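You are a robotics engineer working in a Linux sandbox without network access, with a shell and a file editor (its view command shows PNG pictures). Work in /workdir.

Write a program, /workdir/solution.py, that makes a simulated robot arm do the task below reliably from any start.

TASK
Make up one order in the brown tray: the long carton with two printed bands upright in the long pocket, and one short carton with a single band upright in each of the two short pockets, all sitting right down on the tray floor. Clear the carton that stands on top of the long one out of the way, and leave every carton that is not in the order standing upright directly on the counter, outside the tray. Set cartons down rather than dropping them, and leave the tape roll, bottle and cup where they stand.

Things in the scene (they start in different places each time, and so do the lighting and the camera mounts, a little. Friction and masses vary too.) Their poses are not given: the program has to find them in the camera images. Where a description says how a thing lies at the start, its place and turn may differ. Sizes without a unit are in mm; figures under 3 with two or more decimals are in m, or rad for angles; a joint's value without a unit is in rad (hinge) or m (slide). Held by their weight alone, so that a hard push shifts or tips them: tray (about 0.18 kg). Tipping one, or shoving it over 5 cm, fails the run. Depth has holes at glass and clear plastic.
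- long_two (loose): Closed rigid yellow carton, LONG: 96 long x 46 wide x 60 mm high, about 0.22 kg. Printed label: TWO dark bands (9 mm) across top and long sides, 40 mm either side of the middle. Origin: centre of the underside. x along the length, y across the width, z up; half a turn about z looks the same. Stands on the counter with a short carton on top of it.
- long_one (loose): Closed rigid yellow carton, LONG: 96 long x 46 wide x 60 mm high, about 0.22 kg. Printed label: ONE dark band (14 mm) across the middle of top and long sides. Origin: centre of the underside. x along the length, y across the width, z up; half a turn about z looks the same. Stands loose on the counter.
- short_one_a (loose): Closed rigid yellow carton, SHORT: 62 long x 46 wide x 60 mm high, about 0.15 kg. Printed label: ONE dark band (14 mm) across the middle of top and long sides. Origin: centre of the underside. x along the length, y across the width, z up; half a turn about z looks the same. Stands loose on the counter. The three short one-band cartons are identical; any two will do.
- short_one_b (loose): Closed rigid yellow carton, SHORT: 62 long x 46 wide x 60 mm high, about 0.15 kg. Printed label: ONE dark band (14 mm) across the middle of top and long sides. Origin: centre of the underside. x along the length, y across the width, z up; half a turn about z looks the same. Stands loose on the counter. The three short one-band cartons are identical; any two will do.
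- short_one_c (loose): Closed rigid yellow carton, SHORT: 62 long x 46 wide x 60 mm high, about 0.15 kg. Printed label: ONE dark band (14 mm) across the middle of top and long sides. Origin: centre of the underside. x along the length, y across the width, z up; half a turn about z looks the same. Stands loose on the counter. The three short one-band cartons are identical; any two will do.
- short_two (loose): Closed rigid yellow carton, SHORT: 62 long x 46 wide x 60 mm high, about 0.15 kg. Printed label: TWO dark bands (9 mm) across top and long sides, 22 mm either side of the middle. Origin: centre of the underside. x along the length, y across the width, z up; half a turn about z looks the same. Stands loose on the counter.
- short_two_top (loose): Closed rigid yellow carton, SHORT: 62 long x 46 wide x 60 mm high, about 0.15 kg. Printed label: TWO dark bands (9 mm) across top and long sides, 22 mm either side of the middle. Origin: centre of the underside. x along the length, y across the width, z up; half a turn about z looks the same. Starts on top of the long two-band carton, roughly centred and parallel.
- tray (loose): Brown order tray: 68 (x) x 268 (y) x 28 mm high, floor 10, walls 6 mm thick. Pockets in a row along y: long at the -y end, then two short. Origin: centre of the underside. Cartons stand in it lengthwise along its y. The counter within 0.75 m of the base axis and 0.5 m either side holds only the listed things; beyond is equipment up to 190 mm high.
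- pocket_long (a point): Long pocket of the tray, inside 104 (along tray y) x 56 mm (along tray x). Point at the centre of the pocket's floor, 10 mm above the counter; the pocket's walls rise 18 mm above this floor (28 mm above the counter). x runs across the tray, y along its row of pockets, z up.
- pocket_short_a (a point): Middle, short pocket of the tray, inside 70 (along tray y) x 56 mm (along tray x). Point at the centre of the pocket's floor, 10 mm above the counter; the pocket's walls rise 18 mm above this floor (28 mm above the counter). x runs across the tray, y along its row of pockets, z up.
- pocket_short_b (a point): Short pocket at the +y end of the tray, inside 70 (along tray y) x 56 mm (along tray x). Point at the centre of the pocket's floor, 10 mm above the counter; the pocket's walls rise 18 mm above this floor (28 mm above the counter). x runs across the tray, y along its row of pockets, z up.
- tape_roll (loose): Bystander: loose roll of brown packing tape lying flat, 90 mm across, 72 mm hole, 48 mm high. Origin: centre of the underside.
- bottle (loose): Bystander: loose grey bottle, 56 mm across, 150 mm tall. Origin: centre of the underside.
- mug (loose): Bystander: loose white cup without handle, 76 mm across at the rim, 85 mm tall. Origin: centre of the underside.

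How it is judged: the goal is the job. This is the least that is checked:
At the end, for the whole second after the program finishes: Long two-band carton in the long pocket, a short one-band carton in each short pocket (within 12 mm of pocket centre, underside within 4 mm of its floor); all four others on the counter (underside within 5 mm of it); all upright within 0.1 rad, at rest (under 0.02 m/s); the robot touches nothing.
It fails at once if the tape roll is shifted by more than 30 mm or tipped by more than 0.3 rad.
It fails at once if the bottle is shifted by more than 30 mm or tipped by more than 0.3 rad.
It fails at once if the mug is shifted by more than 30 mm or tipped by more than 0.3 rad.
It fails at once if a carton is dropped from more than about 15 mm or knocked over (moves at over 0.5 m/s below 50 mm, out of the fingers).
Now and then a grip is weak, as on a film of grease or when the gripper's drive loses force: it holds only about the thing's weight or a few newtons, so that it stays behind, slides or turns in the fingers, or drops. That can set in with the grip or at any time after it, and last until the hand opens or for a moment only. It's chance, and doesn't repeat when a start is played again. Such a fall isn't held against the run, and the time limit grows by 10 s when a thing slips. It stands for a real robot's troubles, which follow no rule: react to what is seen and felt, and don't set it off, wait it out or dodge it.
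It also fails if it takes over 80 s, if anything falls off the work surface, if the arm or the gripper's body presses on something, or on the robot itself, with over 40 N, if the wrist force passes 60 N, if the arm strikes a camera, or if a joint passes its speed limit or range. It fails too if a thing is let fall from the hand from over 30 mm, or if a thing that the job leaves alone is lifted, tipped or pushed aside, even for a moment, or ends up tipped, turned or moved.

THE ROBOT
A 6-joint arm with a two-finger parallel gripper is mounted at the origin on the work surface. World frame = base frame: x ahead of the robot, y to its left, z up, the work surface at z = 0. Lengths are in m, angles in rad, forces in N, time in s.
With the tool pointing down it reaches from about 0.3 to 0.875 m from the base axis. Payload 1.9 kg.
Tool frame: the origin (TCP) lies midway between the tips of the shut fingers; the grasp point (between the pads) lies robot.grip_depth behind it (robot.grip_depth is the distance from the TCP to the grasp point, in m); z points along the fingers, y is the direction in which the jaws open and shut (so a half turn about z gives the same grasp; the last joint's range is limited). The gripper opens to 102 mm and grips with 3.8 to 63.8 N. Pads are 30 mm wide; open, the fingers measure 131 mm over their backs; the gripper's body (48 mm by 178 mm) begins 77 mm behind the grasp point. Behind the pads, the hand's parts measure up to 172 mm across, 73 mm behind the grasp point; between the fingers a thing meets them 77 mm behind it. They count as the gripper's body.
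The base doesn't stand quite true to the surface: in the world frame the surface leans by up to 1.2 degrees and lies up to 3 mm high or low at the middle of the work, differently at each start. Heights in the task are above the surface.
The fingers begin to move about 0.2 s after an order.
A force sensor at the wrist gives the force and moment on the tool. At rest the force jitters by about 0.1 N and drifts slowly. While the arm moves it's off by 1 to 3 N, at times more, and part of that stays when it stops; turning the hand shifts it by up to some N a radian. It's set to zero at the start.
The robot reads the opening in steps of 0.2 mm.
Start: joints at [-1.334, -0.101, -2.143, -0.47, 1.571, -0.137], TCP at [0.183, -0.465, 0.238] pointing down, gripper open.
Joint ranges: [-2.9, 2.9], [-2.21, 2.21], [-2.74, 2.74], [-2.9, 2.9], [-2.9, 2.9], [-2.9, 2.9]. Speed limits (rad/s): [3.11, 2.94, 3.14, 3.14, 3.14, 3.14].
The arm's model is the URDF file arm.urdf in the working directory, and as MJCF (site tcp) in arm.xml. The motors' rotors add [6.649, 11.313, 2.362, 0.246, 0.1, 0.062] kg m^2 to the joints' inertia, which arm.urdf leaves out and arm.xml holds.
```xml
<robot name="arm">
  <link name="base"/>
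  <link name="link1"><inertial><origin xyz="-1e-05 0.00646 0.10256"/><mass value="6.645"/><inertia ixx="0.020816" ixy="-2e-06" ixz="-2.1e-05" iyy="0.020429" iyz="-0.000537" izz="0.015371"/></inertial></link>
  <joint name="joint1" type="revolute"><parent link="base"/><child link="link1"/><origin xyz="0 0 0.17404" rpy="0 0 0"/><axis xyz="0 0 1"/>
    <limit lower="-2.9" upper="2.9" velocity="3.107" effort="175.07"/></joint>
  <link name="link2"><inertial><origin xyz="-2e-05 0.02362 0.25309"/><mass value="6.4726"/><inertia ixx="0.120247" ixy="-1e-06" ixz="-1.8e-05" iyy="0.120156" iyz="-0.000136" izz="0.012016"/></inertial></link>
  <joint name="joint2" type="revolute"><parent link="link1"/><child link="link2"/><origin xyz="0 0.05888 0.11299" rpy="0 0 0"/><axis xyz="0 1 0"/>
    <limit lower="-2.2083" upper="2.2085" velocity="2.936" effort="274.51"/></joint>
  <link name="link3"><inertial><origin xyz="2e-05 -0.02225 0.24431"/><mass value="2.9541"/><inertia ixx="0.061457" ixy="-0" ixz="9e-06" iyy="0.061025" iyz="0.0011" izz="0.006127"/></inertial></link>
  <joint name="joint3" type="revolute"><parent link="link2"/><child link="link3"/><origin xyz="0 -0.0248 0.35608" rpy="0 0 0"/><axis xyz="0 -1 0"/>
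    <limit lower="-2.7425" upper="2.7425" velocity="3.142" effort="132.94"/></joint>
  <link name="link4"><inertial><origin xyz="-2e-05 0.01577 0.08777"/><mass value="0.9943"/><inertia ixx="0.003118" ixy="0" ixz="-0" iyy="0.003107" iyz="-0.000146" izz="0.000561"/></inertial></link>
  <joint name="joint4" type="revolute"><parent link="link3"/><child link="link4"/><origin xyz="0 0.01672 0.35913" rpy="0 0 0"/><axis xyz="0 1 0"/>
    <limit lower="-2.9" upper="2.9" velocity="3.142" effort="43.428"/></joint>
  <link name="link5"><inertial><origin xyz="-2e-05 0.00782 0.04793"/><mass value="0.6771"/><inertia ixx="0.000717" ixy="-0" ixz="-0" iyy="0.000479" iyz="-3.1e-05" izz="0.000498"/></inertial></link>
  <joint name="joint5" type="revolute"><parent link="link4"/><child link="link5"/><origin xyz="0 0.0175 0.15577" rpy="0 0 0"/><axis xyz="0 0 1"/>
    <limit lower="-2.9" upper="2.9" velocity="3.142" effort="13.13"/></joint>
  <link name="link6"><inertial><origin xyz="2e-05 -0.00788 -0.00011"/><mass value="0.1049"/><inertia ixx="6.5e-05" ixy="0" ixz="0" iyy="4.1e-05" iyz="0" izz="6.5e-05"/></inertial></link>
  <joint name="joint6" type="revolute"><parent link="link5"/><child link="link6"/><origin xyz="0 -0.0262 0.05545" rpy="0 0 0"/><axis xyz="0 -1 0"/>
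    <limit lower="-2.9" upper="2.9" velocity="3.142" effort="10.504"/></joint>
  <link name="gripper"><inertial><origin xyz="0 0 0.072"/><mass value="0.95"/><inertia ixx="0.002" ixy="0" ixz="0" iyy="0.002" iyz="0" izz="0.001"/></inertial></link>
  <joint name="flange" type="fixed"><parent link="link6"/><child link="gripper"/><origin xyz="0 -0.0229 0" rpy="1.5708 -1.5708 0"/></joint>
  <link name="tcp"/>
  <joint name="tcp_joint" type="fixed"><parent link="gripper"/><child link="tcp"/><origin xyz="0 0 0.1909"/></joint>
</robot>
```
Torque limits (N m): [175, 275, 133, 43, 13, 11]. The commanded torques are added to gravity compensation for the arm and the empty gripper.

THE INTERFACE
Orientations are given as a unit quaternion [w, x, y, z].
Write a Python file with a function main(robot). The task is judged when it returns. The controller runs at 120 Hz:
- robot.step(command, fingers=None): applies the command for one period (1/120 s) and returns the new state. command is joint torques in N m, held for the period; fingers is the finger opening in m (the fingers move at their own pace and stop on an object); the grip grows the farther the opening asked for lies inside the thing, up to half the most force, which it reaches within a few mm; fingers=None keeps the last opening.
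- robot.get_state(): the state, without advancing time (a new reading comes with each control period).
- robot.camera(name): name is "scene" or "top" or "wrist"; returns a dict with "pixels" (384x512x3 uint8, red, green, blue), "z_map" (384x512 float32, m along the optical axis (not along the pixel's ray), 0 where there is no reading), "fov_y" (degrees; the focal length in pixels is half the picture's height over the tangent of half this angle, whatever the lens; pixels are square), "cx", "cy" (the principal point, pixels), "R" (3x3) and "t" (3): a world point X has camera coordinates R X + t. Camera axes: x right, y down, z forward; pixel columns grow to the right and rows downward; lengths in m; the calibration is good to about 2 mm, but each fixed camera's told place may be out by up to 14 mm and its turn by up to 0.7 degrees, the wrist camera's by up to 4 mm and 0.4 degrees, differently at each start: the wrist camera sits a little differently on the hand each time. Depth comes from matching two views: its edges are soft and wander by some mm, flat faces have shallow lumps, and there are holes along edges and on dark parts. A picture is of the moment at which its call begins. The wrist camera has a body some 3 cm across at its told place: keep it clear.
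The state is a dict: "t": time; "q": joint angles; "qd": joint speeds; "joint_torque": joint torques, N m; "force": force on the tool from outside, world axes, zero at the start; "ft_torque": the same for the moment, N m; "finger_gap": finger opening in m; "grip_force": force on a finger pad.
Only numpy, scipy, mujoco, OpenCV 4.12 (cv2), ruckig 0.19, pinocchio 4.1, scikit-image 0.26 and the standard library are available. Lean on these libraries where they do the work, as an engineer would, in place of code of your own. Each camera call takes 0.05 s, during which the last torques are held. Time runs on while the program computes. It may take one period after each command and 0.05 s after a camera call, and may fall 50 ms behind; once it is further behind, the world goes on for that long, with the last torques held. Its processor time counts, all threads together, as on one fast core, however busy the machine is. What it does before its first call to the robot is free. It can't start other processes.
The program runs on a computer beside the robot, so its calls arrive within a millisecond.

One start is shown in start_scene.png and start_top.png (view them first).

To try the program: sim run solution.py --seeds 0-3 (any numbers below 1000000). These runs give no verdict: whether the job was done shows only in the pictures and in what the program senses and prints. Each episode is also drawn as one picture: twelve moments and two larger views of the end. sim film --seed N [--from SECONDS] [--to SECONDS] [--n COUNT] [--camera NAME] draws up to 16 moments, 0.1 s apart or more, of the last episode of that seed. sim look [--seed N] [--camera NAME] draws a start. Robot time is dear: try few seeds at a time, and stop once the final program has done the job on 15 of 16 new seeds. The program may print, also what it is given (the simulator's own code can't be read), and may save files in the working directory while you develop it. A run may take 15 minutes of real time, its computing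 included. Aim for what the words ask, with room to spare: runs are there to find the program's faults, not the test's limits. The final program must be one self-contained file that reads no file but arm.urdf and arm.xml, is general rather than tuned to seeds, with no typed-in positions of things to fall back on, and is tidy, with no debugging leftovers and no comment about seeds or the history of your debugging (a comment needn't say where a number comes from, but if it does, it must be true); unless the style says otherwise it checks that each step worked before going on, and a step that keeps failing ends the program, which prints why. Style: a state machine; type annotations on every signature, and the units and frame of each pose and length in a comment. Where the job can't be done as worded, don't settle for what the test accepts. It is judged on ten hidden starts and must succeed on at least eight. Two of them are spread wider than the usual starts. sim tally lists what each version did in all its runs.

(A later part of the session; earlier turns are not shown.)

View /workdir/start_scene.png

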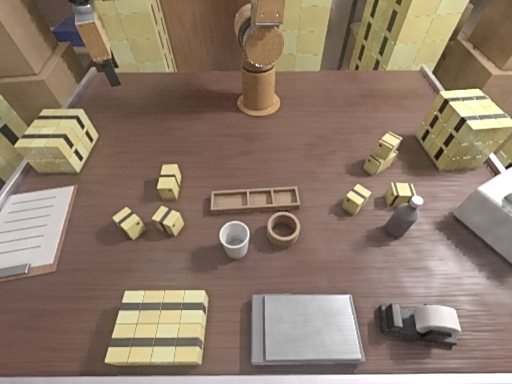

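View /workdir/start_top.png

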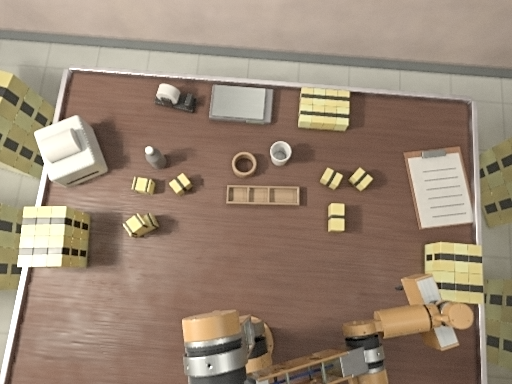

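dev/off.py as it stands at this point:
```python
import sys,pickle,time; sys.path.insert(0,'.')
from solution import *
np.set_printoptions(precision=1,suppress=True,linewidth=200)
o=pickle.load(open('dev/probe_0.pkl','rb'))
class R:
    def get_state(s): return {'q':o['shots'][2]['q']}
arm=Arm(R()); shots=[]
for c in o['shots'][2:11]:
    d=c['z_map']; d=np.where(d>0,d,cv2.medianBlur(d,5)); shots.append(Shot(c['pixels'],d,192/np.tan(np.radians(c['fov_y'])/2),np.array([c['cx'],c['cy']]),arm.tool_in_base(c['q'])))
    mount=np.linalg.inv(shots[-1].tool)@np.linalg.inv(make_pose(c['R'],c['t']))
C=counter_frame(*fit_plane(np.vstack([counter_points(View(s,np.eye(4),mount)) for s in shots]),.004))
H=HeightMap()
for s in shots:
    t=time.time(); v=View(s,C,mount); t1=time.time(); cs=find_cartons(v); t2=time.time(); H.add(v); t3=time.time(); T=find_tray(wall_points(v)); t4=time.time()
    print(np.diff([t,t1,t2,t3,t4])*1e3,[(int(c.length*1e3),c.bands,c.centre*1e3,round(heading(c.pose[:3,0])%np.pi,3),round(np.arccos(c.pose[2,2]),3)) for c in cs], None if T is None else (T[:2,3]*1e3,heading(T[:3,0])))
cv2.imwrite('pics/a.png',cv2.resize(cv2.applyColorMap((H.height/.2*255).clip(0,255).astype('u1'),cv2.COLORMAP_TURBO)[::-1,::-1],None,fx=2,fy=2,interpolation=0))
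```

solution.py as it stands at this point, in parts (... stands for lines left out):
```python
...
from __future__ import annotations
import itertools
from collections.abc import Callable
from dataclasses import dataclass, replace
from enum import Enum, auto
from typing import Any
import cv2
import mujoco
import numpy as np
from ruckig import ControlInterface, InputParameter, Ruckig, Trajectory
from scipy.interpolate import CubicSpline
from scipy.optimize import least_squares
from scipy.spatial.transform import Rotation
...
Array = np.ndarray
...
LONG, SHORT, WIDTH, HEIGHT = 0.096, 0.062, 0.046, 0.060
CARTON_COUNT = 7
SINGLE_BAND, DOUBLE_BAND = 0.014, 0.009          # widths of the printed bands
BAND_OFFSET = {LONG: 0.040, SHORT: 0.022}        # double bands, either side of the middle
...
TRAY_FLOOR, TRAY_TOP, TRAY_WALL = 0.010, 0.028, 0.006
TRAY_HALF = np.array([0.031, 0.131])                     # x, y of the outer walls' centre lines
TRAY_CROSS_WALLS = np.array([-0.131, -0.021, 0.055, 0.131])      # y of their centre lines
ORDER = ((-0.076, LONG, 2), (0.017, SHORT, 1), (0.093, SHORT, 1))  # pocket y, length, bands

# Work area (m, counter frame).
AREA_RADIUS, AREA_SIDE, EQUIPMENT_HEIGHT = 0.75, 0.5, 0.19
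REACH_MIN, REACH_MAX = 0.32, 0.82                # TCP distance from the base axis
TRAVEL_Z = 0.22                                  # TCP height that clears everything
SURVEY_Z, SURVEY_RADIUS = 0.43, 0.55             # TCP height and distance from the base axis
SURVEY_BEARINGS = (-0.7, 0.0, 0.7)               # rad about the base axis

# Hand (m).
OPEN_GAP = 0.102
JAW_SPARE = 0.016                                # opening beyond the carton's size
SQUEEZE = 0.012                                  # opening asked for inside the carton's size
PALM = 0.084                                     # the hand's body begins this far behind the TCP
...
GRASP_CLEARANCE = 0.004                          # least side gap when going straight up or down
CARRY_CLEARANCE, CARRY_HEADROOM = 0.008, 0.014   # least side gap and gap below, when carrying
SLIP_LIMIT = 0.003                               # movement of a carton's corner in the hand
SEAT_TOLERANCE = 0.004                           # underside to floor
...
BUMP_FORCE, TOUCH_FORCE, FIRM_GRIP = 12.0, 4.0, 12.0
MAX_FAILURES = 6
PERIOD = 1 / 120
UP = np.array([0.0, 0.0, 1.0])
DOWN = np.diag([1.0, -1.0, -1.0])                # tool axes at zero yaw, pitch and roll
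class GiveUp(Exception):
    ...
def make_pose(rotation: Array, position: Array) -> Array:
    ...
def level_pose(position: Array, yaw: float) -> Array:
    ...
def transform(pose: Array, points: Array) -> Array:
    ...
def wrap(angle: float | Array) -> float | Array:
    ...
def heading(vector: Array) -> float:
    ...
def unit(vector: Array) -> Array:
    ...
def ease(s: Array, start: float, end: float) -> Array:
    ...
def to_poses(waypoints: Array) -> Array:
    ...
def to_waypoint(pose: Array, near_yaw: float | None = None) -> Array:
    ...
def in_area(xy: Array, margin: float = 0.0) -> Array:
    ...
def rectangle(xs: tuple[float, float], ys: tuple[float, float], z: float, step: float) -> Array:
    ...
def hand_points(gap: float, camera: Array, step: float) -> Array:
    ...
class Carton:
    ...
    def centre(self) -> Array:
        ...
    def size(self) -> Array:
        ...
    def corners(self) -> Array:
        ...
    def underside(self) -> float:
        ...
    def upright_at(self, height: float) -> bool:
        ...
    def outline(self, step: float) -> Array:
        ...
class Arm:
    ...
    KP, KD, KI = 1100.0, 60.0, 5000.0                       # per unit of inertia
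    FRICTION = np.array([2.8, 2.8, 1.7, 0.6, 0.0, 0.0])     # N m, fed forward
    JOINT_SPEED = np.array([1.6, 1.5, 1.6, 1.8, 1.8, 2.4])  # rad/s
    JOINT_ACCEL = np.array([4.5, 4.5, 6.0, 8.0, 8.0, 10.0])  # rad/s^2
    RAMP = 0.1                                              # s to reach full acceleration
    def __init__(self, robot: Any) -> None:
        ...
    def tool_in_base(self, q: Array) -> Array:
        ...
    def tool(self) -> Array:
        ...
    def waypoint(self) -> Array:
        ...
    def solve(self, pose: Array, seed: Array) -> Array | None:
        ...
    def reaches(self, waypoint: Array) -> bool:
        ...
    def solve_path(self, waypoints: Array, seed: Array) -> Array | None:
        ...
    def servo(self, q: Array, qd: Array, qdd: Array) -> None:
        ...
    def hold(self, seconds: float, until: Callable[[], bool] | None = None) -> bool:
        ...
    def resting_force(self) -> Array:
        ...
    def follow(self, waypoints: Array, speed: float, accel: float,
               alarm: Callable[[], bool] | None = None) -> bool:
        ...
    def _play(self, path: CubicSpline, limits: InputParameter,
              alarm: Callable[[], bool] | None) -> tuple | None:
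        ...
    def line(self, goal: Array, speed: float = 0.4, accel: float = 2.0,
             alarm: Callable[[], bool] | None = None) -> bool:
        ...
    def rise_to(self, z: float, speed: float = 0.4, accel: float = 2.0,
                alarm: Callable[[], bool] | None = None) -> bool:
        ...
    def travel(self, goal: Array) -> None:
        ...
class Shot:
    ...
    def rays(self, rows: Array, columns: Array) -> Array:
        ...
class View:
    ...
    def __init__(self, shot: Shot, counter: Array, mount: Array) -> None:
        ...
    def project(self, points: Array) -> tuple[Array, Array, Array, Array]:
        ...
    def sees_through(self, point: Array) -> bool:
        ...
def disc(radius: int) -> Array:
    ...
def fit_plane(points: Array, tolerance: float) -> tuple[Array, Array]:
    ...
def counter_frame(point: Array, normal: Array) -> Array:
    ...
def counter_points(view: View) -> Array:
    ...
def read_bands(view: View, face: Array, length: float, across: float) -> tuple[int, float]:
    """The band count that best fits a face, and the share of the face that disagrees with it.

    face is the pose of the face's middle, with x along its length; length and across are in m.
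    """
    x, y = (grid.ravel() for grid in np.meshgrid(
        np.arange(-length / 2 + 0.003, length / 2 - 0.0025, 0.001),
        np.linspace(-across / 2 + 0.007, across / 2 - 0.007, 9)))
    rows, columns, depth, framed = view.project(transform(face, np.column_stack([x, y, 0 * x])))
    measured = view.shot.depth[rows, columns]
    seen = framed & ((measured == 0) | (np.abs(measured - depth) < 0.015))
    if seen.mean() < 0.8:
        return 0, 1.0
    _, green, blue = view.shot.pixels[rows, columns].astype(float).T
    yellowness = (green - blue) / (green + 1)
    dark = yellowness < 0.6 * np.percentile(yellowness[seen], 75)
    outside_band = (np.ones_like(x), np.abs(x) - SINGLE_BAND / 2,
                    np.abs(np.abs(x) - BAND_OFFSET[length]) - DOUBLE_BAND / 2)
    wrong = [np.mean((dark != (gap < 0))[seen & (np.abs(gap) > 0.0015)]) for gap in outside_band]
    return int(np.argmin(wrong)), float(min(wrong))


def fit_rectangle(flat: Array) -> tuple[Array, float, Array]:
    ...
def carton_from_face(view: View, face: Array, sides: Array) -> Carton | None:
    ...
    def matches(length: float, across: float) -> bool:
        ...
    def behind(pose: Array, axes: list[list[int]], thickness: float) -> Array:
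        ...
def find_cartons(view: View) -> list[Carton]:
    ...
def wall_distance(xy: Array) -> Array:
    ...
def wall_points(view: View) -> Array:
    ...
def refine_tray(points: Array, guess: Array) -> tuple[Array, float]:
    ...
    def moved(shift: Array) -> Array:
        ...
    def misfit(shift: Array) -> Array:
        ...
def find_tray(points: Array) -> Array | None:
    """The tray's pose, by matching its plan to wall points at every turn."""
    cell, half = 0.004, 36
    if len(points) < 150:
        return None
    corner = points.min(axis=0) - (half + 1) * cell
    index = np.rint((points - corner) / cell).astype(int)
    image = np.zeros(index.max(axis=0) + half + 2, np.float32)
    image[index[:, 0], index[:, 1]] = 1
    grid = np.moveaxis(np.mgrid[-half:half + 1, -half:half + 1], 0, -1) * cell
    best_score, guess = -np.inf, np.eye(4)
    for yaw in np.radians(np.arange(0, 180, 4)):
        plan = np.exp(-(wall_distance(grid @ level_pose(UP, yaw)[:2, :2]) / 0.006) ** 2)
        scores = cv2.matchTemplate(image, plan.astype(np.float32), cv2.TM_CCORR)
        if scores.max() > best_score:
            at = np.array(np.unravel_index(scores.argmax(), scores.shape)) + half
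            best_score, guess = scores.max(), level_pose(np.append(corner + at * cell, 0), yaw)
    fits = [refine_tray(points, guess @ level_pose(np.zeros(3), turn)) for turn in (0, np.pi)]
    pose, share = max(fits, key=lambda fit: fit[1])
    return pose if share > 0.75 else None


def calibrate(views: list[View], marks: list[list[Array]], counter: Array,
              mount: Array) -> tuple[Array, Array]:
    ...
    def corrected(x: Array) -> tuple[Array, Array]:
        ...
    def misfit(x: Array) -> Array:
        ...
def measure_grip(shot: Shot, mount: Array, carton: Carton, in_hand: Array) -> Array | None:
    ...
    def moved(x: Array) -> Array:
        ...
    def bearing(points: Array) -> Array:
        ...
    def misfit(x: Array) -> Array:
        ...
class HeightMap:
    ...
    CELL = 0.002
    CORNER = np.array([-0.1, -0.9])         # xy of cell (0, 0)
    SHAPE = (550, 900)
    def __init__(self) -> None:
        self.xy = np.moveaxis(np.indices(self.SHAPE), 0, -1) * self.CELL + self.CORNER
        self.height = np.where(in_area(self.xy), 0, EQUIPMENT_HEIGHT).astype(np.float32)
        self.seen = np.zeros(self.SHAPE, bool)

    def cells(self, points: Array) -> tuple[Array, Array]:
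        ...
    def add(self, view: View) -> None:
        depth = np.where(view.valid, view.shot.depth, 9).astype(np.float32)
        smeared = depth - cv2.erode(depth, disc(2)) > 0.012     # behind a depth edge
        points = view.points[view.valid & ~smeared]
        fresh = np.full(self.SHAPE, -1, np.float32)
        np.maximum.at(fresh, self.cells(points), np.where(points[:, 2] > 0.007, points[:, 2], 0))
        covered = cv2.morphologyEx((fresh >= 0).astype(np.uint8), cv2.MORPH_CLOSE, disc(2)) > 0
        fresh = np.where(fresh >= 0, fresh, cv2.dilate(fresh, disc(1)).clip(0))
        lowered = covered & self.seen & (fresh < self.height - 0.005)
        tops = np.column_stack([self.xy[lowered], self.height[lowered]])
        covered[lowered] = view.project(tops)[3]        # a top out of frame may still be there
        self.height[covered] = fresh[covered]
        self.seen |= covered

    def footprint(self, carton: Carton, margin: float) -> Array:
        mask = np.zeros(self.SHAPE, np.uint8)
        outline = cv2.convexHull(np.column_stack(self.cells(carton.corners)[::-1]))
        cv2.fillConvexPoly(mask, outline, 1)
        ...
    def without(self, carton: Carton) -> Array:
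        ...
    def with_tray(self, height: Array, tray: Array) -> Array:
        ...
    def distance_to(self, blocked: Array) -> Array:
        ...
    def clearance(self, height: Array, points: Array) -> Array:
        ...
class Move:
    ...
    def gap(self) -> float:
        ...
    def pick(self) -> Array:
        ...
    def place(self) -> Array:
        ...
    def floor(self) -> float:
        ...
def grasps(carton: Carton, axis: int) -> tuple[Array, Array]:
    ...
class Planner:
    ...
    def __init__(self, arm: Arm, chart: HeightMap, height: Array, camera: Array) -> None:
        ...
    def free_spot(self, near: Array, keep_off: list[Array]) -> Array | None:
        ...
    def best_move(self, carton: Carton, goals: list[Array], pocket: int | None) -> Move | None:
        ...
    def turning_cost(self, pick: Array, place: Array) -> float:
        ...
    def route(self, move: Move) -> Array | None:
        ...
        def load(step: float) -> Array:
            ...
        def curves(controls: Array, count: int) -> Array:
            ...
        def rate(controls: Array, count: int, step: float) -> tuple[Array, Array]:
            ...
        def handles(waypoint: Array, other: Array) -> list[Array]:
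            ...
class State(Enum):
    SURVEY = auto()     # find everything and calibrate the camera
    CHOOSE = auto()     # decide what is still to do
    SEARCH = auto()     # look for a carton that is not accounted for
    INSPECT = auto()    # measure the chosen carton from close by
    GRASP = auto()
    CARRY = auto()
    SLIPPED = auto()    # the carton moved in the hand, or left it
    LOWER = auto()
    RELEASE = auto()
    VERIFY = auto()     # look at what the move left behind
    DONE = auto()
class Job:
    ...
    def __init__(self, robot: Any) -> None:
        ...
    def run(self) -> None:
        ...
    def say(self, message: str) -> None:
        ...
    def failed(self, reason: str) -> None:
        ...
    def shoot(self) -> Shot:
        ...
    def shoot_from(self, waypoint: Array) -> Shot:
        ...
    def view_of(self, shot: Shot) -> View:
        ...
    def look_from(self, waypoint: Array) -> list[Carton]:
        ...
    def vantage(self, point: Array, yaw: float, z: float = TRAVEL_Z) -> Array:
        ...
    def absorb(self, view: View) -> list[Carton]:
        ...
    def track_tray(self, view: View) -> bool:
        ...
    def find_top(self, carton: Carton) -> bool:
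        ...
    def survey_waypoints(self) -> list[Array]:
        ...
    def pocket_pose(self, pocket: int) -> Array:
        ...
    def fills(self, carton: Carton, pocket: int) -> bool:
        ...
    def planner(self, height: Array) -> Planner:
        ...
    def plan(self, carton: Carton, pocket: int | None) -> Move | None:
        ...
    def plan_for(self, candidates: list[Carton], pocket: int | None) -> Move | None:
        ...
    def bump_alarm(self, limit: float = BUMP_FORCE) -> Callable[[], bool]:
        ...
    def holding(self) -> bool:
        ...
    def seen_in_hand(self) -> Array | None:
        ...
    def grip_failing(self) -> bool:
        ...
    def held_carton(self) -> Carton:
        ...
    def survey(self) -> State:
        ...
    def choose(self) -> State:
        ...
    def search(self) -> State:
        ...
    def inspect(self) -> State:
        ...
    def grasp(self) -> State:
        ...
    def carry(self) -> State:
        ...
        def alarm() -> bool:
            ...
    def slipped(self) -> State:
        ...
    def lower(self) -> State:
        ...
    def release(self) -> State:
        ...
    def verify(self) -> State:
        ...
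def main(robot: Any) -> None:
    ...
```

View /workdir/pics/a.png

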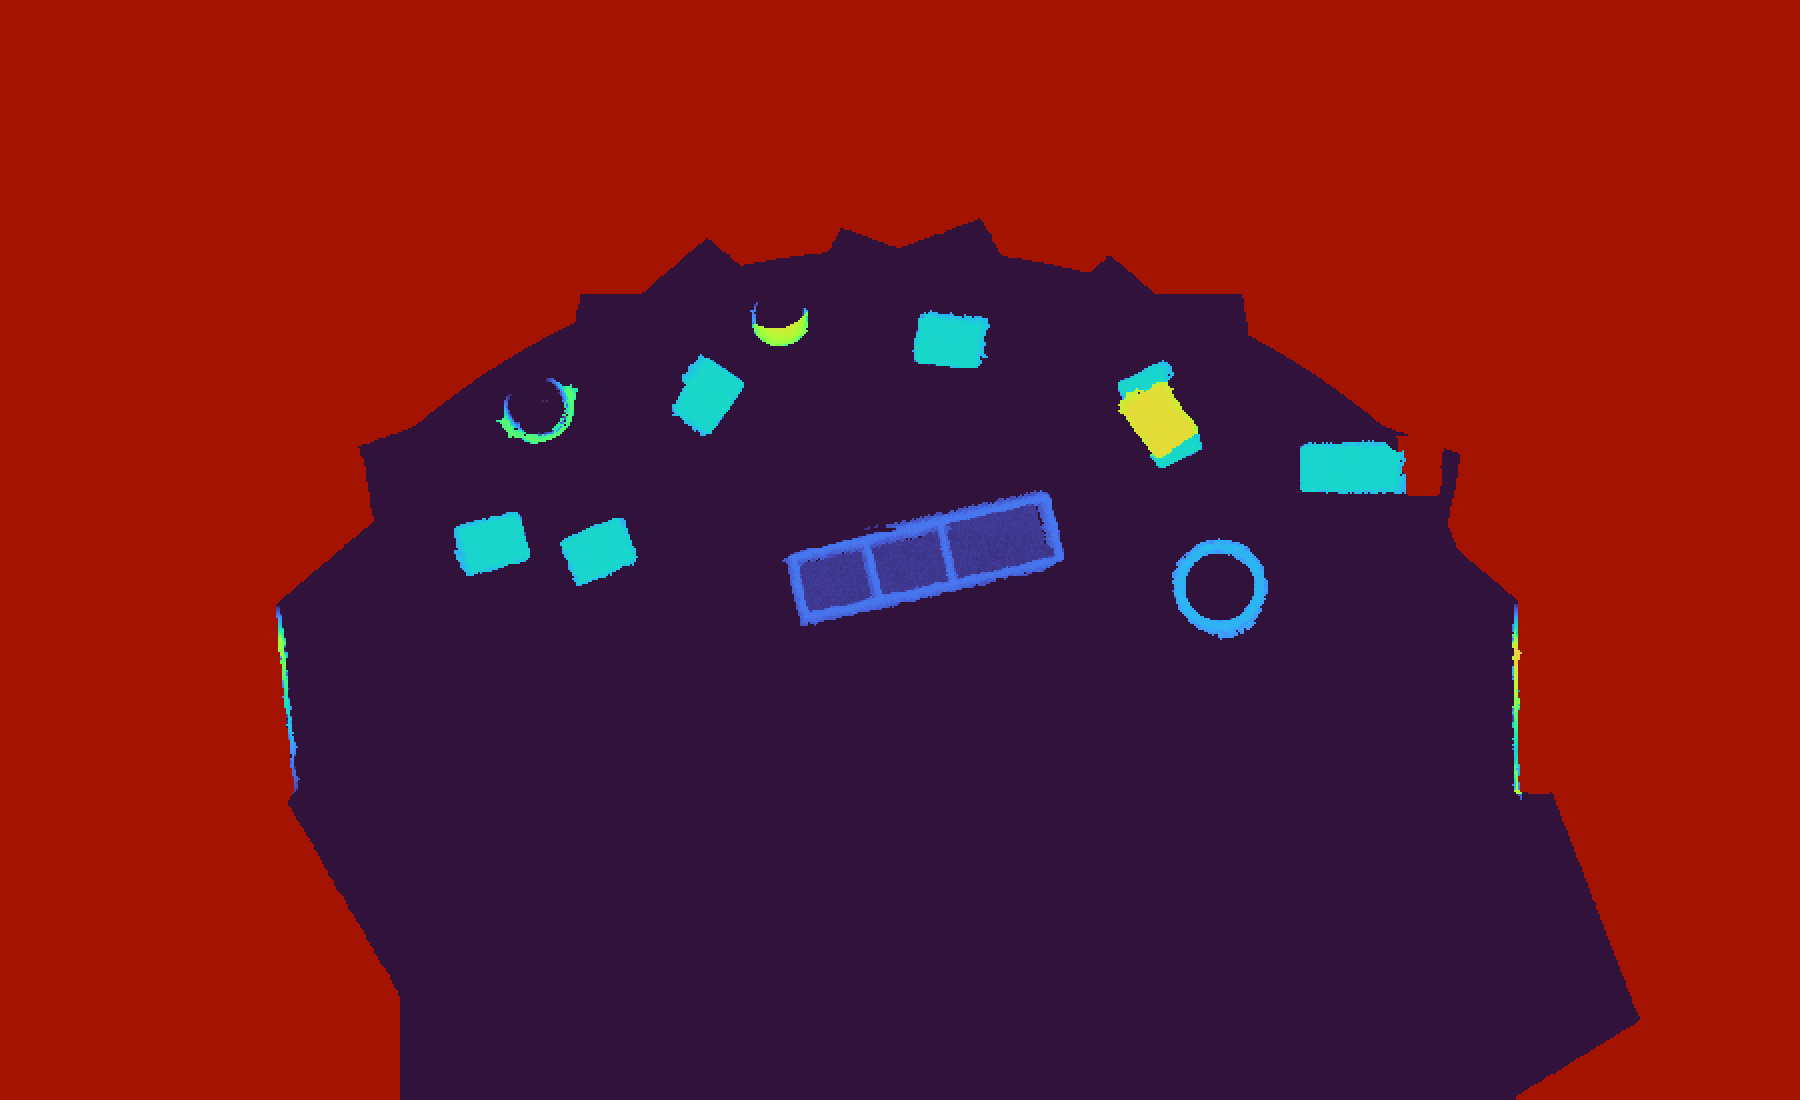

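```bash
cd /workdir; cat >> dev/off.py <<'E'
im=np.hstack([shots[3].pixels[:100,260:360],shots[4].pixels[:100,400:500]]); f=im.astype(float); y=((f[...,1]-f[...,2])/(f[...,1]+1)*600).clip(0,255).astype('u1')
cv2.imwrite('pics/a.png',cv2.resize(np.vstack([im[...,::-1],np.dstack([y]*3)]),None,fx=5,fy=5,interpolation=0))
print(shots[3].pixels[15,285:345].T)
E
python dev/off.py | tail -8
```

View /workdir/pics/a.png

```text
[ 13.1  34.6  24.  115.6] [] (array([441.7, -27.3]), 0.2272174761940202)
[ 15.   25.6  24.9 167.7] [] (array([ 466.4, -135.2]), 0.2211617043552768)
[[241 240 242 241 238 239 240 239 240 239 241 240 240 240 239 241 241 241 236 209 156 122 111 111 115 115 148 199 229 241 233 192 133 101 104 103 107 109 104 110 110 113 116 111 118 117 121 120 126
  123 125 128 127 130 131 126 131 131 131 128]
 [216 215 217 216 214 214 215 214 215 214 216 215 215 215 214 216 217 218 214 189 138 106  96  97 101  99 130 179 208 219 210 170 111  78  81  81  84  87  81  87  87  90  91  86  92  91  94  94  99
   95  98 100  99 101 103  97 103 102 103  99]
 [144 143 145 144 142 142 143 142 143 142 145 143 144 143 143 145 147 152 154 138  98  77  76  80  82  74  95 133 153 161 154 120  70  47  57  60  66  69  64  70  70  73  75  70  76  74  78  77  82
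   79  82  84  83  85  87  82  87  86  87  84]]
```

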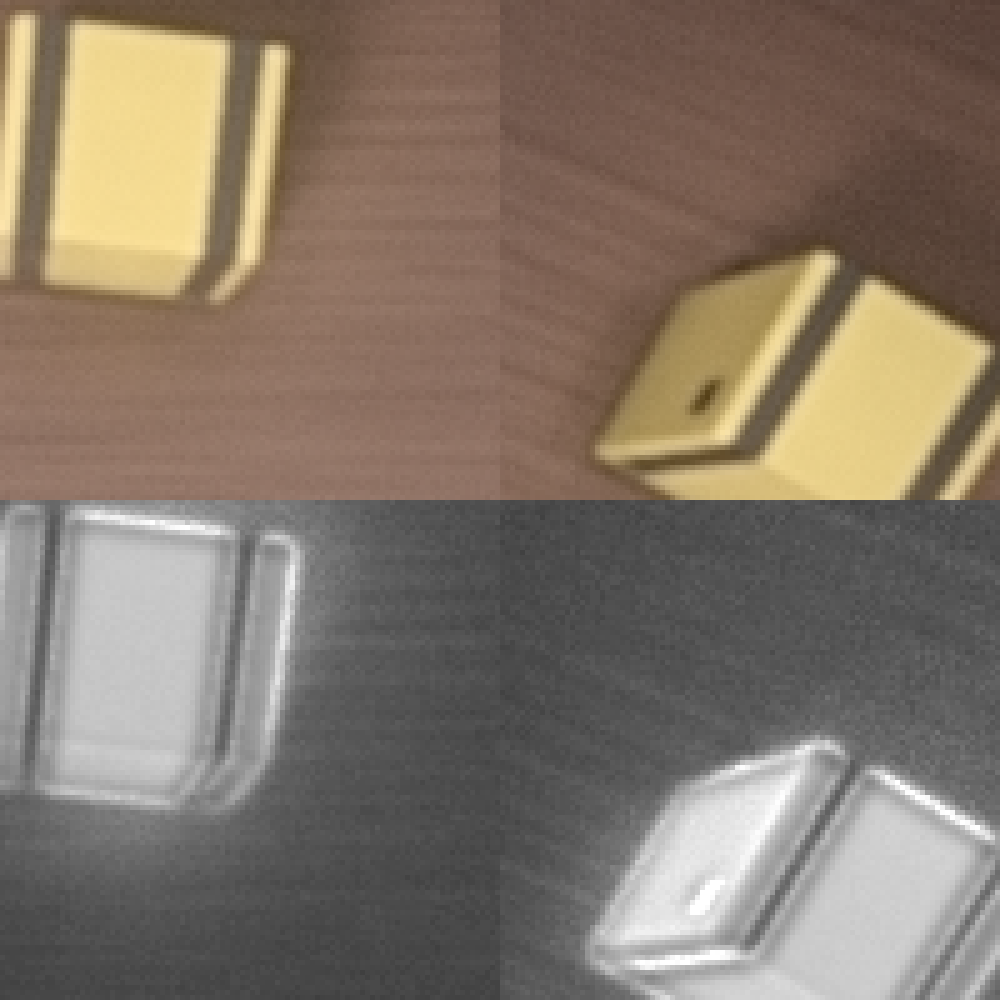

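```bash
cd /workdir; python - <<'E'
s=open('solution.py').read()
def rep(a,b):
    global s
    assert s.count(a)==1,(s.count(a),a); s=s.replace(a,b)
rep('''    _, green, blue = view.shot.pixels[rows, columns].astype(float).T
    yellowness = (green - blue) / (green + 1)
    dark = yellowness < 0.6 * np.percentile(yellowness[seen], 75)
''','''    green = view.shot.pixels[rows, columns, 1].reshape(9, -1)
    unprinted = cv2.morphologyEx(green, cv2.MORPH_CLOSE, np.ones((1, 31), np.uint8))
    dark = (green < 0.82 * unprinted).ravel()
''')
rep('''    return pose if share > 0.75 else None
''','''    local = (points - pose[:2, 3]) @ pose[:2, :2]
    along = local[np.abs(local[:, 0]) < TRAY_HALF[0] + TRAY_WALL, 1]
    whole = np.histogram(along, 6, (-TRAY_HALF[1], TRAY_HALF[1]))[0].min() > 10
    return pose if whole and share > 0.75 else None
''')
rep('''        self.height = np.where(in_area(self.xy), 0, EQUIPMENT_HEIGHT).astype(np.float32)
''','''        self.outside = ~in_area(self.xy)
        self.height = np.full(self.SHAPE, EQUIPMENT_HEIGHT, np.float32)
''')
rep('''        self.seen |= covered
''','''        self.seen |= covered
        # An unseen patch counts as tall unless it is too narrow to hide a thing.
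        unseen = ~self.seen
        wide = cv2.morphologyEx(unseen.astype(np.uint8), cv2.MORPH_OPEN, np.ones((19, 19))) > 0
        self.height[unseen] = np.where((wide | self.outside)[unseen], EQUIPMENT_HEIGHT, 0)
''')
rep("0.43, 0.55 ","0.43, 0.57 ")
rep("(-0.7, 0.0, 0.7)               #","(-0.8, -0.27, 0.27, 0.8)       #")
open('solution.py','w').write(s)
E
time sim run dev/trace.py --seeds 1
```

```text
seed 1: ran (47.69 s, 1.09 s of it while the program computed)
  peaks (forces smoothed over 0.04 s; joint_speed as a share of its limit): {'wrist_N': 6.91, 'joint_speed': 0.76}
  printed:
      7.0 s  found the tray and 6 cartons
      mount [  69.2   18.5 -170.2] told [  67.9   15.4 -170.2] tray [443.9 -31.2] 0.223 [(62, 2, np.float64(59.9)), (96, 1, np.float64(-0.2)), (62, 2, np.float64(0.0)), (62, 1, np.float64(-0.1)), (62, 1, np.float64(-0.1)), (62, 1, np.float64(-0.1))]
      8.1 s  moving the short 2-band carton to the counter
             grasp cost 0.0 size 46 pitch 2 in hand [13.8  0.   0.2]
             route z 108 len 0.27
     10.2 s  the grip failed
             lowered: gap to floor -1.7 F [-0.4  2.4  3.8]
     13.5 s  moving the short 2-band carton to the counter
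             grasp cost 0.0 size 46 pitch 6 in hand [5.2 0.  1. ]
             route z 110 len 0.27
     15.5 s  the grip failed
             lowered: gap to floor -2.9 F [-0.5  2.5  4.1]
     18.9 s  moving the short 2-band carton to the counter
             grasp cost 0.0 size 46 pitch 5 in hand [5.1 0.  0.8]
             route z 110 len 0.27
     20.9 s  the grip failed
             lowered: gap to floor -1.9 F [ 0.   2.  -0.2]
     24.2 s  moving the short 2-band carton to the counter
             grasp cost 0.0 size 46 pitch 5 in hand [ 3.7 -0.   0.8]
             route z 109 len 0.32
     26.4 s  the grip failed
             lowered: gap to floor -3.5 F [-0.2  2.2  1.3]
     29.7 s  moving the short 2-band carton to the counter
             grasp cost 0.0 size 46 pitch 5 in hand [3.5 0.  1. ]
             route z 110 len 0.32
     31.9 s  the grip failed
             lowered: gap to floor -3.2 F [-0.6  2.4  4.6]
     35.3 s  moving the short 2-band carton to the counter
             grasp cost 0.0 size 46 pitch 4 in hand [ 2.9 -0.   0.8]
             route z 109 len 0.32
     37.5 s  the grip failed
             lowered: gap to floor -2.8 F [-0.7  2.6  5.7]
     41.0 s  moving the short 2-band carton to the counter
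             grasp cost 0.0 size 46 pitch 4 in hand [ 3.  -0.   0.9]
             route z 109 len 0.32
     43.1 s  the grip failed
             lowered: gap to floor -1.7 F [-1.1  2.2  5.8]
     46.1 s  giving up: 7 steps have failed, as listed above
    rec 1ce8
seed 1 drawn, picture: /workdir/pics/film_2_1.png
1 run

real	2m19.319s
user	0m0.058s
sys	0m0.023s
```

```bash
cd /workdir; cat > dev/g.py <<'E'
import sys,pickle; sys.path.insert(0,'.')
from solution import *
np.set_printoptions(precision=1,suppress=True,linewidth=200)
R=pickle.load(open(f'dev/rec_{sys.argv[1]}.pkl','rb')); t0,t1=map(float,sys.argv[2:4])
print([s for s in R['states'] if t0<s[1]<t1])
ang=lambda P:np.degrees(np.arctan2(-P[0,2],-P[2,2]))
for t,r,h in R['grips']:
    if t0<t<t1: print(round(t,2),None if r is None else (r[:3,3]*1e3,round(ang(r),1)),h[:3,3]*1e3,round(ang(h),1))
if len(sys.argv)>4:
  for l in R['log'][::int(sys.argv[4])]:
    if t0<l[0]<t1: print(round(l[0],2),l[1:7]*1e3,l[7:10],round(l[10]*1e3,1),round(l[11],1))
E
python dev/g.py 1ce8 8 16 8; sim film --seed 1 --from 8 --to 14 --camera wrist
```

```text
[('inspect', 8.14), ('grasp', 9.71), ('carry', 10.22), ('slipped', 10.22), ('lower', 11.44), ('release', 12.45), ('verify', 13.23), ('choose', 13.23), ('inspect', 13.54), ('grasp', 15.15), ('carry', 15.53), ('slipped', 15.53)]
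9.71 (array([13.8,  0. ,  0.2]), np.float64(1.6)) [-0.  0.  0.] -0.1
9.91 (array([13.8,  0. ,  0.3]), np.float64(1.4)) [13.8  0.   0.2] 1.6
10.11 (array([-0.4,  0. ,  0.2]), np.float64(0.0)) [13.8  0.   0.2] 1.6
10.22 (array([-0.3,  0. ,  0.2]), np.float64(0.3)) [13.8  0.   0.2] 1.6
10.22 (array([-0.2,  0. ,  0.2]), np.float64(0.1)) [-0.3  0.   0.2] 0.3
11.44 (array([10.3,  0. ,  0.2]), np.float64(3.2)) [-0.2  0.   0.2] 0.1
15.15 (array([5.2, 0. , 1. ]), np.float64(5.9)) [-0.  0.  0.] -0.2
15.35 (array([11.2,  0. ,  0.4]), np.float64(1.0)) [5.2 0.  1. ] 5.9
15.53 (array([-0.6,  0. ,  0.2]), np.float64(-0.1)) [5.2 0.  1. ] 5.9
15.53 (array([-0.5,  0. ,  0.1]), np.float64(0.2)) [-0.6  0.   0.2] -0.1
8.02 [-0.1  0.2  0.  -0.3 -0.1 -0.9] [0.2 1.5 0.2] 102.0 0.0
8.08 [-0.1  0.2  0.  -0.3 -0.  -1. ] [0.1 1.9 0.2] 102.0 0.0
8.2 [-0.1 -0.1  0.  -0.3  0.1 -1. ] [ 0.4  2.1 -0.1] 102.0 0.0
8.27 [ 0.2 -0.   0.1  0.4  0.2 -0.7] [-1.6  1.  -0. ] 102.0 0.0
8.33 [ 0.  -0.2 -0.1  1.2  0.7 -0.4] [-1.1  1.1  0.1] 102.0 0.0
8.4 [-0.  -0.2 -0.1  1.   1.5 -0.2] [1.2 2.1 0.4] 101.5 0.0
8.47 [-0.  -0.1  0.   0.7  2.1 -0.1] [ 1.9  3.  -0.2] 89.8 0.0
8.53 [ 0.2  0.1  0.2  0.8  1.7 -0. ] [-0.2  1.7  0.3] 72.3 0.0
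8.6 [ 0.2  0.1  0.2  0.8  1.1 -0. ] [-0.1  2.   0.1] 64.5 0.0
8.67 [ 0.2  0.1 -0.2 -0.   0.6 -0.1] [-0.3  1.9  1. ] 62.7 0.0
8.73 [ 0.2 -0.  -0.3 -1.   0.4 -0.1] [0.4 1.7 1. ] 62.2 0.0
8.8 [ 0.  -0.1 -0.2 -0.9  0.3 -0.2] [0.3 1.5 1.3] 62.0 0.0
8.87 [-0.2 -0.1 -0.1 -0.8  0.3 -0.4] [-0.3  1.3  1.4] 62.0 0.0
8.93 [-0.3 -0.2 -0.1 -0.7  0.3 -0.7] [-0.8  2.1 -0.4] 62.0 0.0
9.0 [-0.3 -0.  -0.2 -0.7  0.3 -1. ] [-0.   1.4 -0.2] 62.0 0.0
9.07 [-0.2 -0.  -0.1 -0.5  0.3 -1.2] [ 0.1  1.8 -0.2] 62.0 0.0
9.13 [-0.2 -0.  -0.1 -0.4  0.2 -1.5] [-0.2  2.1 -0.6] 62.0 0.0
9.2 [-0.1  0.1 -0.1 -0.2  0.1 -1.7] [ 0.5  2.1 -0.5] 62.0 0.0
9.27 [-0.1  0.1 -0.  -0.   0.  -1.8] [ 0.   2.  -1.3] 62.0 0.0
9.33 [-0.1  0.1 -0.1  0.1  0.  -1.9] [ 0.1  1.9 -0.4] 62.0 0.0
9.4 [-0.1  0.2 -0.2 -0.   0.  -1.9] [0.1 2.  0.1] 62.0 0.0
9.47 [-0.   0.1 -0.2  0.   0.  -1.4] [0.2 1.9 0.3] 62.0 0.0
9.53 [-0.   0.1 -0.2  0.   0.  -0.9] [-0.   1.8  0.2] 62.0 0.0
9.6 [-0.   0.1 -0.2 -0.   0.  -0.6] [0.2 2.  0.2] 62.0 0.0
9.67 [-0.   0.  -0.1 -0.   0.  -0.4] [0.2 2.  0.1] 53.8 0.0
9.83 [-0.   0.  -0.1  0.  -0.1 -0.3] [0.4 1.8 0.1] 46.0 31.7
9.9 [ 0.  -0.1 -0.1  0.2 -0.1 -0.3] [ 0.5  1.6 -0.1] 46.0 31.7
10.02 [ 0.1 -0.5  0.7  1.  -0.1 -0.2] [ 0.3  2.3 -2.4] 46.0 31.7
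10.08 [ 0.2  0.1  0.5  0.3 -0.1 -0.1] [ 0.7  1.7 -1.7] 46.0 31.7
10.2 [ 0.3  0.4 -0.  -0.5 -0.1 -0. ] [ 0.9  1.6 -0.6] 46.0 31.7
10.37 [ 0.3  0.5  0.2 -0.3 -0.4  0.2] [-0.8  1.  -2.1] 46.0 31.7
10.43 [ 0.1  0.   0.3  0.1 -2.4  1.6] [ 1.   2.7 -1.5] 46.0 31.7
10.5 [ 0.1 -0.   0.3  0.1 -2.2  1.6] [ 0.1  1.7 -1.8] 46.0 31.7
10.57 [ 0.1 -0.   0.2 -0.2 -1.8  1.6] [ 0.2  1.9 -1.6] 46.0 31.7
10.63 [ 0.1 -0.1 -0.3 -0.8 -1.2  1.6] [ 0.4  1.7 -1.3] 46.0 31.7
10.7 [ 0.  -0.2 -0.2 -0.6 -0.8  1.5] [-0.   1.7 -1.4] 46.0 31.7
10.77 [-0.  -0.2 -0.1 -0.5 -0.5  1.4] [-0.1  1.9 -2.3] 46.0 31.7
10.83 [-0.1 -0.1 -0.1 -0.4 -0.3  1.4] [-0.1  2.2 -2.6] 46.0 31.7
10.9 [-0.1  0.1 -0.3 -0.6 -0.2  1.4] [ 0.3  1.9 -1.7] 46.0 31.7
10.97 [-0.1  0.1 -0.3 -0.6 -0.1  1.4] [ 0.2  2.  -1.8] 46.0 31.7
11.03 [-0.1  0.1 -0.3 -0.6 -0.1  1. ] [ 0.3  2.  -1.5] 46.0 31.7
11.1 [-0.1  0.  -0.2 -0.6 -0.   0.6] [ 0.2  1.9 -1.5] 46.0 31.7
11.17 [-0.1 -0.1 -0.   0.2 -0.   0.4] [ 0.3  1.7 -1.8] 46.0 31.7
11.23 [-0.1 -0.1  0.   0.3 -0.   0.2] [ 0.   1.8 -1.7] 46.0 31.7
11.3 [-0.1 -0.  -0.   0.2 -0.   0.2] [ 0.   1.9 -1.8] 46.0 31.7
11.37 [-0.1  0.  -0.1  0.5  0.1  0.2] [-0.8  2.3  3.4] 46.0 31.7
11.43 [-0.1  0.1 -0.3  1.8  0.1  0.2] [-0.7  2.6  3.6] 46.0 31.7
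11.55 [-0.1  0.1 -0.3  1.8  0.   0.2] [-0.1  3.   3.7] 46.0 31.7
11.62 [-0.1  0.1 -0.3  1.8  0.   0.2] [-0.1  2.8  3.7] 46.0 31.7
11.68 [-0.1  0.1 -0.2  1.8 -0.   0.2] [0.6 2.6 4.5] 46.0 31.7
11.75 [-0.  -0.   0.1  1.3  0.2 -0.1] [0.3 1.9 0.2] 54.0 0.0
11.82 [ 0.  -0.   0.2  0.9  0.2 -0.2] [0.2 1.8 0. ] 60.1 0.0
11.88 [ 0.  -0.3  0.6  0.1  0.2 -0.1] [-0.2  2.2 -1.6] 61.5 0.0
11.95 [ 0.2 -0.1  0.5 -0.5  0.2 -0. ] [ 0.5  1.6 -1.6] 61.9 0.0
12.02 [ 0.4  0.1  0.3 -0.4  0.2  0.2] [ 1.6  1.1 -2.5] 62.0 0.0
12.08 [ 0.4  0.2  0.1 -0.   0.2 -0. ] [ 0.8  2.1 -2.1] 62.0 0.0
12.15 [ 0.2 -0.1  0.1  0.3  0.2 -0.1] [ 0.3  2.1 -0.7] 62.0 0.0
12.22 [ 0.2 -0.1  0.1  0.3  0.2 -0.1] [0.8 2.  2.5] 62.0 0.0
12.28 [ 0.1 -0.2  0.1  0.2  0.2 -0.1] [0.2 1.7 1.5] 62.0 0.0
12.35 [ 0.1 -0.2  0.2 -0.   0.2 -0. ] [0.6 1.7 1.6] 62.0 0.0
12.42 [ 0.1 -0.2  0.2 -0.2  0.2 -0. ] [0.1 1.7 0.5] 62.0 0.0
12.48 [ 0.1 -0.1  0.2 -0.2  0.2 -0. ] [-0.   1.8  0.3] 62.0 0.0
12.55 [ 0.  -0.1  0.2 -0.2  0.2 -0. ] [0.1 1.9 0. ] 62.0 0.0
12.62 [ 0.  -0.   0.2 -0.3  0.2 -0. ] [0.2 1.8 0.1] 62.0 0.0
12.68 [ 0.  -0.   0.1 -0.2  0.2 -0. ] [0.1 1.9 0. ] 65.3 0.0
12.75 [ 0.  -0.   0.1 -0.3  0.2 -0. ] [-0.1  1.8 -0. ] 80.5 0.0
12.82 [-0.  -0.   0.1 -0.3  0.2 -0.1] [ 0.2  1.9 -0. ] 95.9 0.0
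12.88 [-0.3  0.1 -0.5 -0.9  0.2 -2.6] [2.2 3.1 0. ] 100.5 0.0
12.95 [-0.1  0.2 -0.3 -0.9  0.6 -3.9] [1.  2.4 0.8] 101.6 0.0
13.02 [-0.   0.2 -0.3 -0.7  1.1 -3.3] [-1.1  0.7  0.2] 101.8 0.0
13.08 [-0.2  0.  -0.3 -0.5  1.4 -2.3] [-1.1  1.6 -0. ] 102.0 0.0
13.15 [-0.3 -0.1 -0.4 -0.6  1.1 -1.5] [0.1 2.1 0. ] 102.0 0.0
13.22 [-0.3 -0.1 -0.4 -0.6  0.8 -0.9] [0.4 1.7 0.3] 102.0 0.0
13.38 [-0.3  0.1 -0.1 -0.5  0.2  0.4] [-0.1  2.5  0.2] 102.0 0.0
13.45 [-0.2  0.1  0.2 -0.2  0.2  2.7] [ 0.1  1.9 -0.1] 102.0 0.0
13.52 [-0.1  0.1  0.1 -0.2  0.2  2.7] [0.1 2.1 0.3] 102.0 0.0
13.68 [ 0.   0.2  0.3 -0.2  0.2  2.6] [-0.4  1.6 -0.1] 102.0 0.0
13.75 [0.2 0.1 0.2 1.  0.3 2.1] [-1.1  0.2  0.5] 102.0 0.0
13.82 [-0.  -0.1  0.   1.3  0.1  1.4] [ 0.7  0.9 -0.6] 102.0 0.0
13.88 [ 0.  -0.   0.1  1.   0.   1.1] [1.8 2.  0.3] 97.0 0.0
13.95 [0.2 0.1 0.2 0.9 0.1 0.8] [ 0.6  2.4 -0.1] 81.2 0.0
14.02 [0.3 0.2 0.3 0.9 0.1 0.4] [ 0.   1.8 -0.2] 67.2 0.0
14.08 [ 0.3  0.2  0.2  0.9 -0.1  0.1] [0.  1.9 0.3] 63.2 0.0
14.15 [ 0.2  0.  -0.3 -0.7 -0.2  0. ] [0.6 1.9 1.2] 62.4 0.0
14.22 [ 0.1 -0.1 -0.2 -1.1 -0.2 -0.1] [-0.   1.4  1.6] 62.0 0.0
14.28 [-0.  -0.1 -0.1 -1.  -0.2 -0.2] [-0.2  1.7  1.9] 62.0 0.0
14.35 [-0.3 -0.2 -0.1 -0.8 -0.2 -0.5] [0.1 1.8 1.2] 62.0 0.0
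14.42 [-0.3 -0.1 -0.1 -0.7 -0.2 -0.8] [-0.3  1.8 -0.5] 62.0 0.0
14.48 [-0.3 -0.  -0.1 -0.6 -0.2 -1.1] [-0.5  2.6 -0.5] 62.0 0.0
14.55 [-0.2 -0.  -0.1 -0.5 -0.2 -1.4] [-0.3  2.2 -0.8] 62.0 0.0
14.62 [-0.1 -0.  -0.  -0.3 -0.2 -1.7] [ 0.1  2.3 -1.3] 62.0 0.0
14.68 [-0.1  0.1 -0.  -0.1 -0.2 -1.8] [ 0.2  1.7 -1.1] 62.0 0.0
14.75 [-0.1  0.1  0.   0.1 -0.2 -1.9] [ 0.3  1.7 -1.5] 62.0 0.0
14.82 [-0.1  0.2 -0.2  0.1 -0.2 -1.9] [ 0.2  1.6 -0.2] 62.0 0.0
14.88 [-0.1  0.1 -0.3  0.  -0.2 -1.6] [0.3 1.8 0.3] 62.0 0.0
14.95 [-0.   0.1 -0.2  0.  -0.2 -1. ] [0.1 1.8 0.1] 62.0 0.0
15.02 [-0.   0.1 -0.2  0.  -0.2 -0.6] [0.1 1.5 0.1] 62.0 0.0
15.08 [-0.   0.  -0.1  0.  -0.2 -0.4] [0.2 1.7 0.2] 59.9 0.0
15.15 [-0.   0.  -0.1  0.1 -0.2 -0.4] [ 3.7  3.2 -1.9] 46.2 26.1
15.27 [ 0.   0.  -0.1  0.  -0.2 -0.2] [-0.   1.9  1.4] 46.0 31.6
15.33 [ 0.  -0.3  0.3  0.4 -0.2 -0.2] [ 0.2  1.6 -3. ] 46.0 31.6
15.45 [ 0.1  0.1  0.6  0.5 -0.2 -0.1] [-0.   1.5 -0.1] 46.0 31.6
15.52 [ 0.2 -0.4  0.7  0.7 -0.2 -0.1] [-0.1  2.  -3. ] 46.0 31.6
15.68 [ 0.3  0.1  0.6  0.6 -0.9  0.6] [-0.9  1.2 -2.5] 46.0 31.6
15.75 [ 0.  -0.1  0.1 -0.1 -1.5  3.1] [ 0.6  2.6 -2.3] 46.0 31.6
15.82 [ 0.1 -0.1  0.1 -0.1 -1.3  3.2] [ 0.1  1.7 -2.1] 46.0 31.6
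15.88 [ 0.1 -0.   0.1 -0.3 -0.9  2.9] [-0.1  1.8 -1.5] 46.0 31.6
15.95 [ 0.1 -0.1 -0.3 -1.1 -0.6  2.1] [ 0.2  1.6 -1.4] 46.0 31.6
picture: /workdir/pics/part_0_1.png
```

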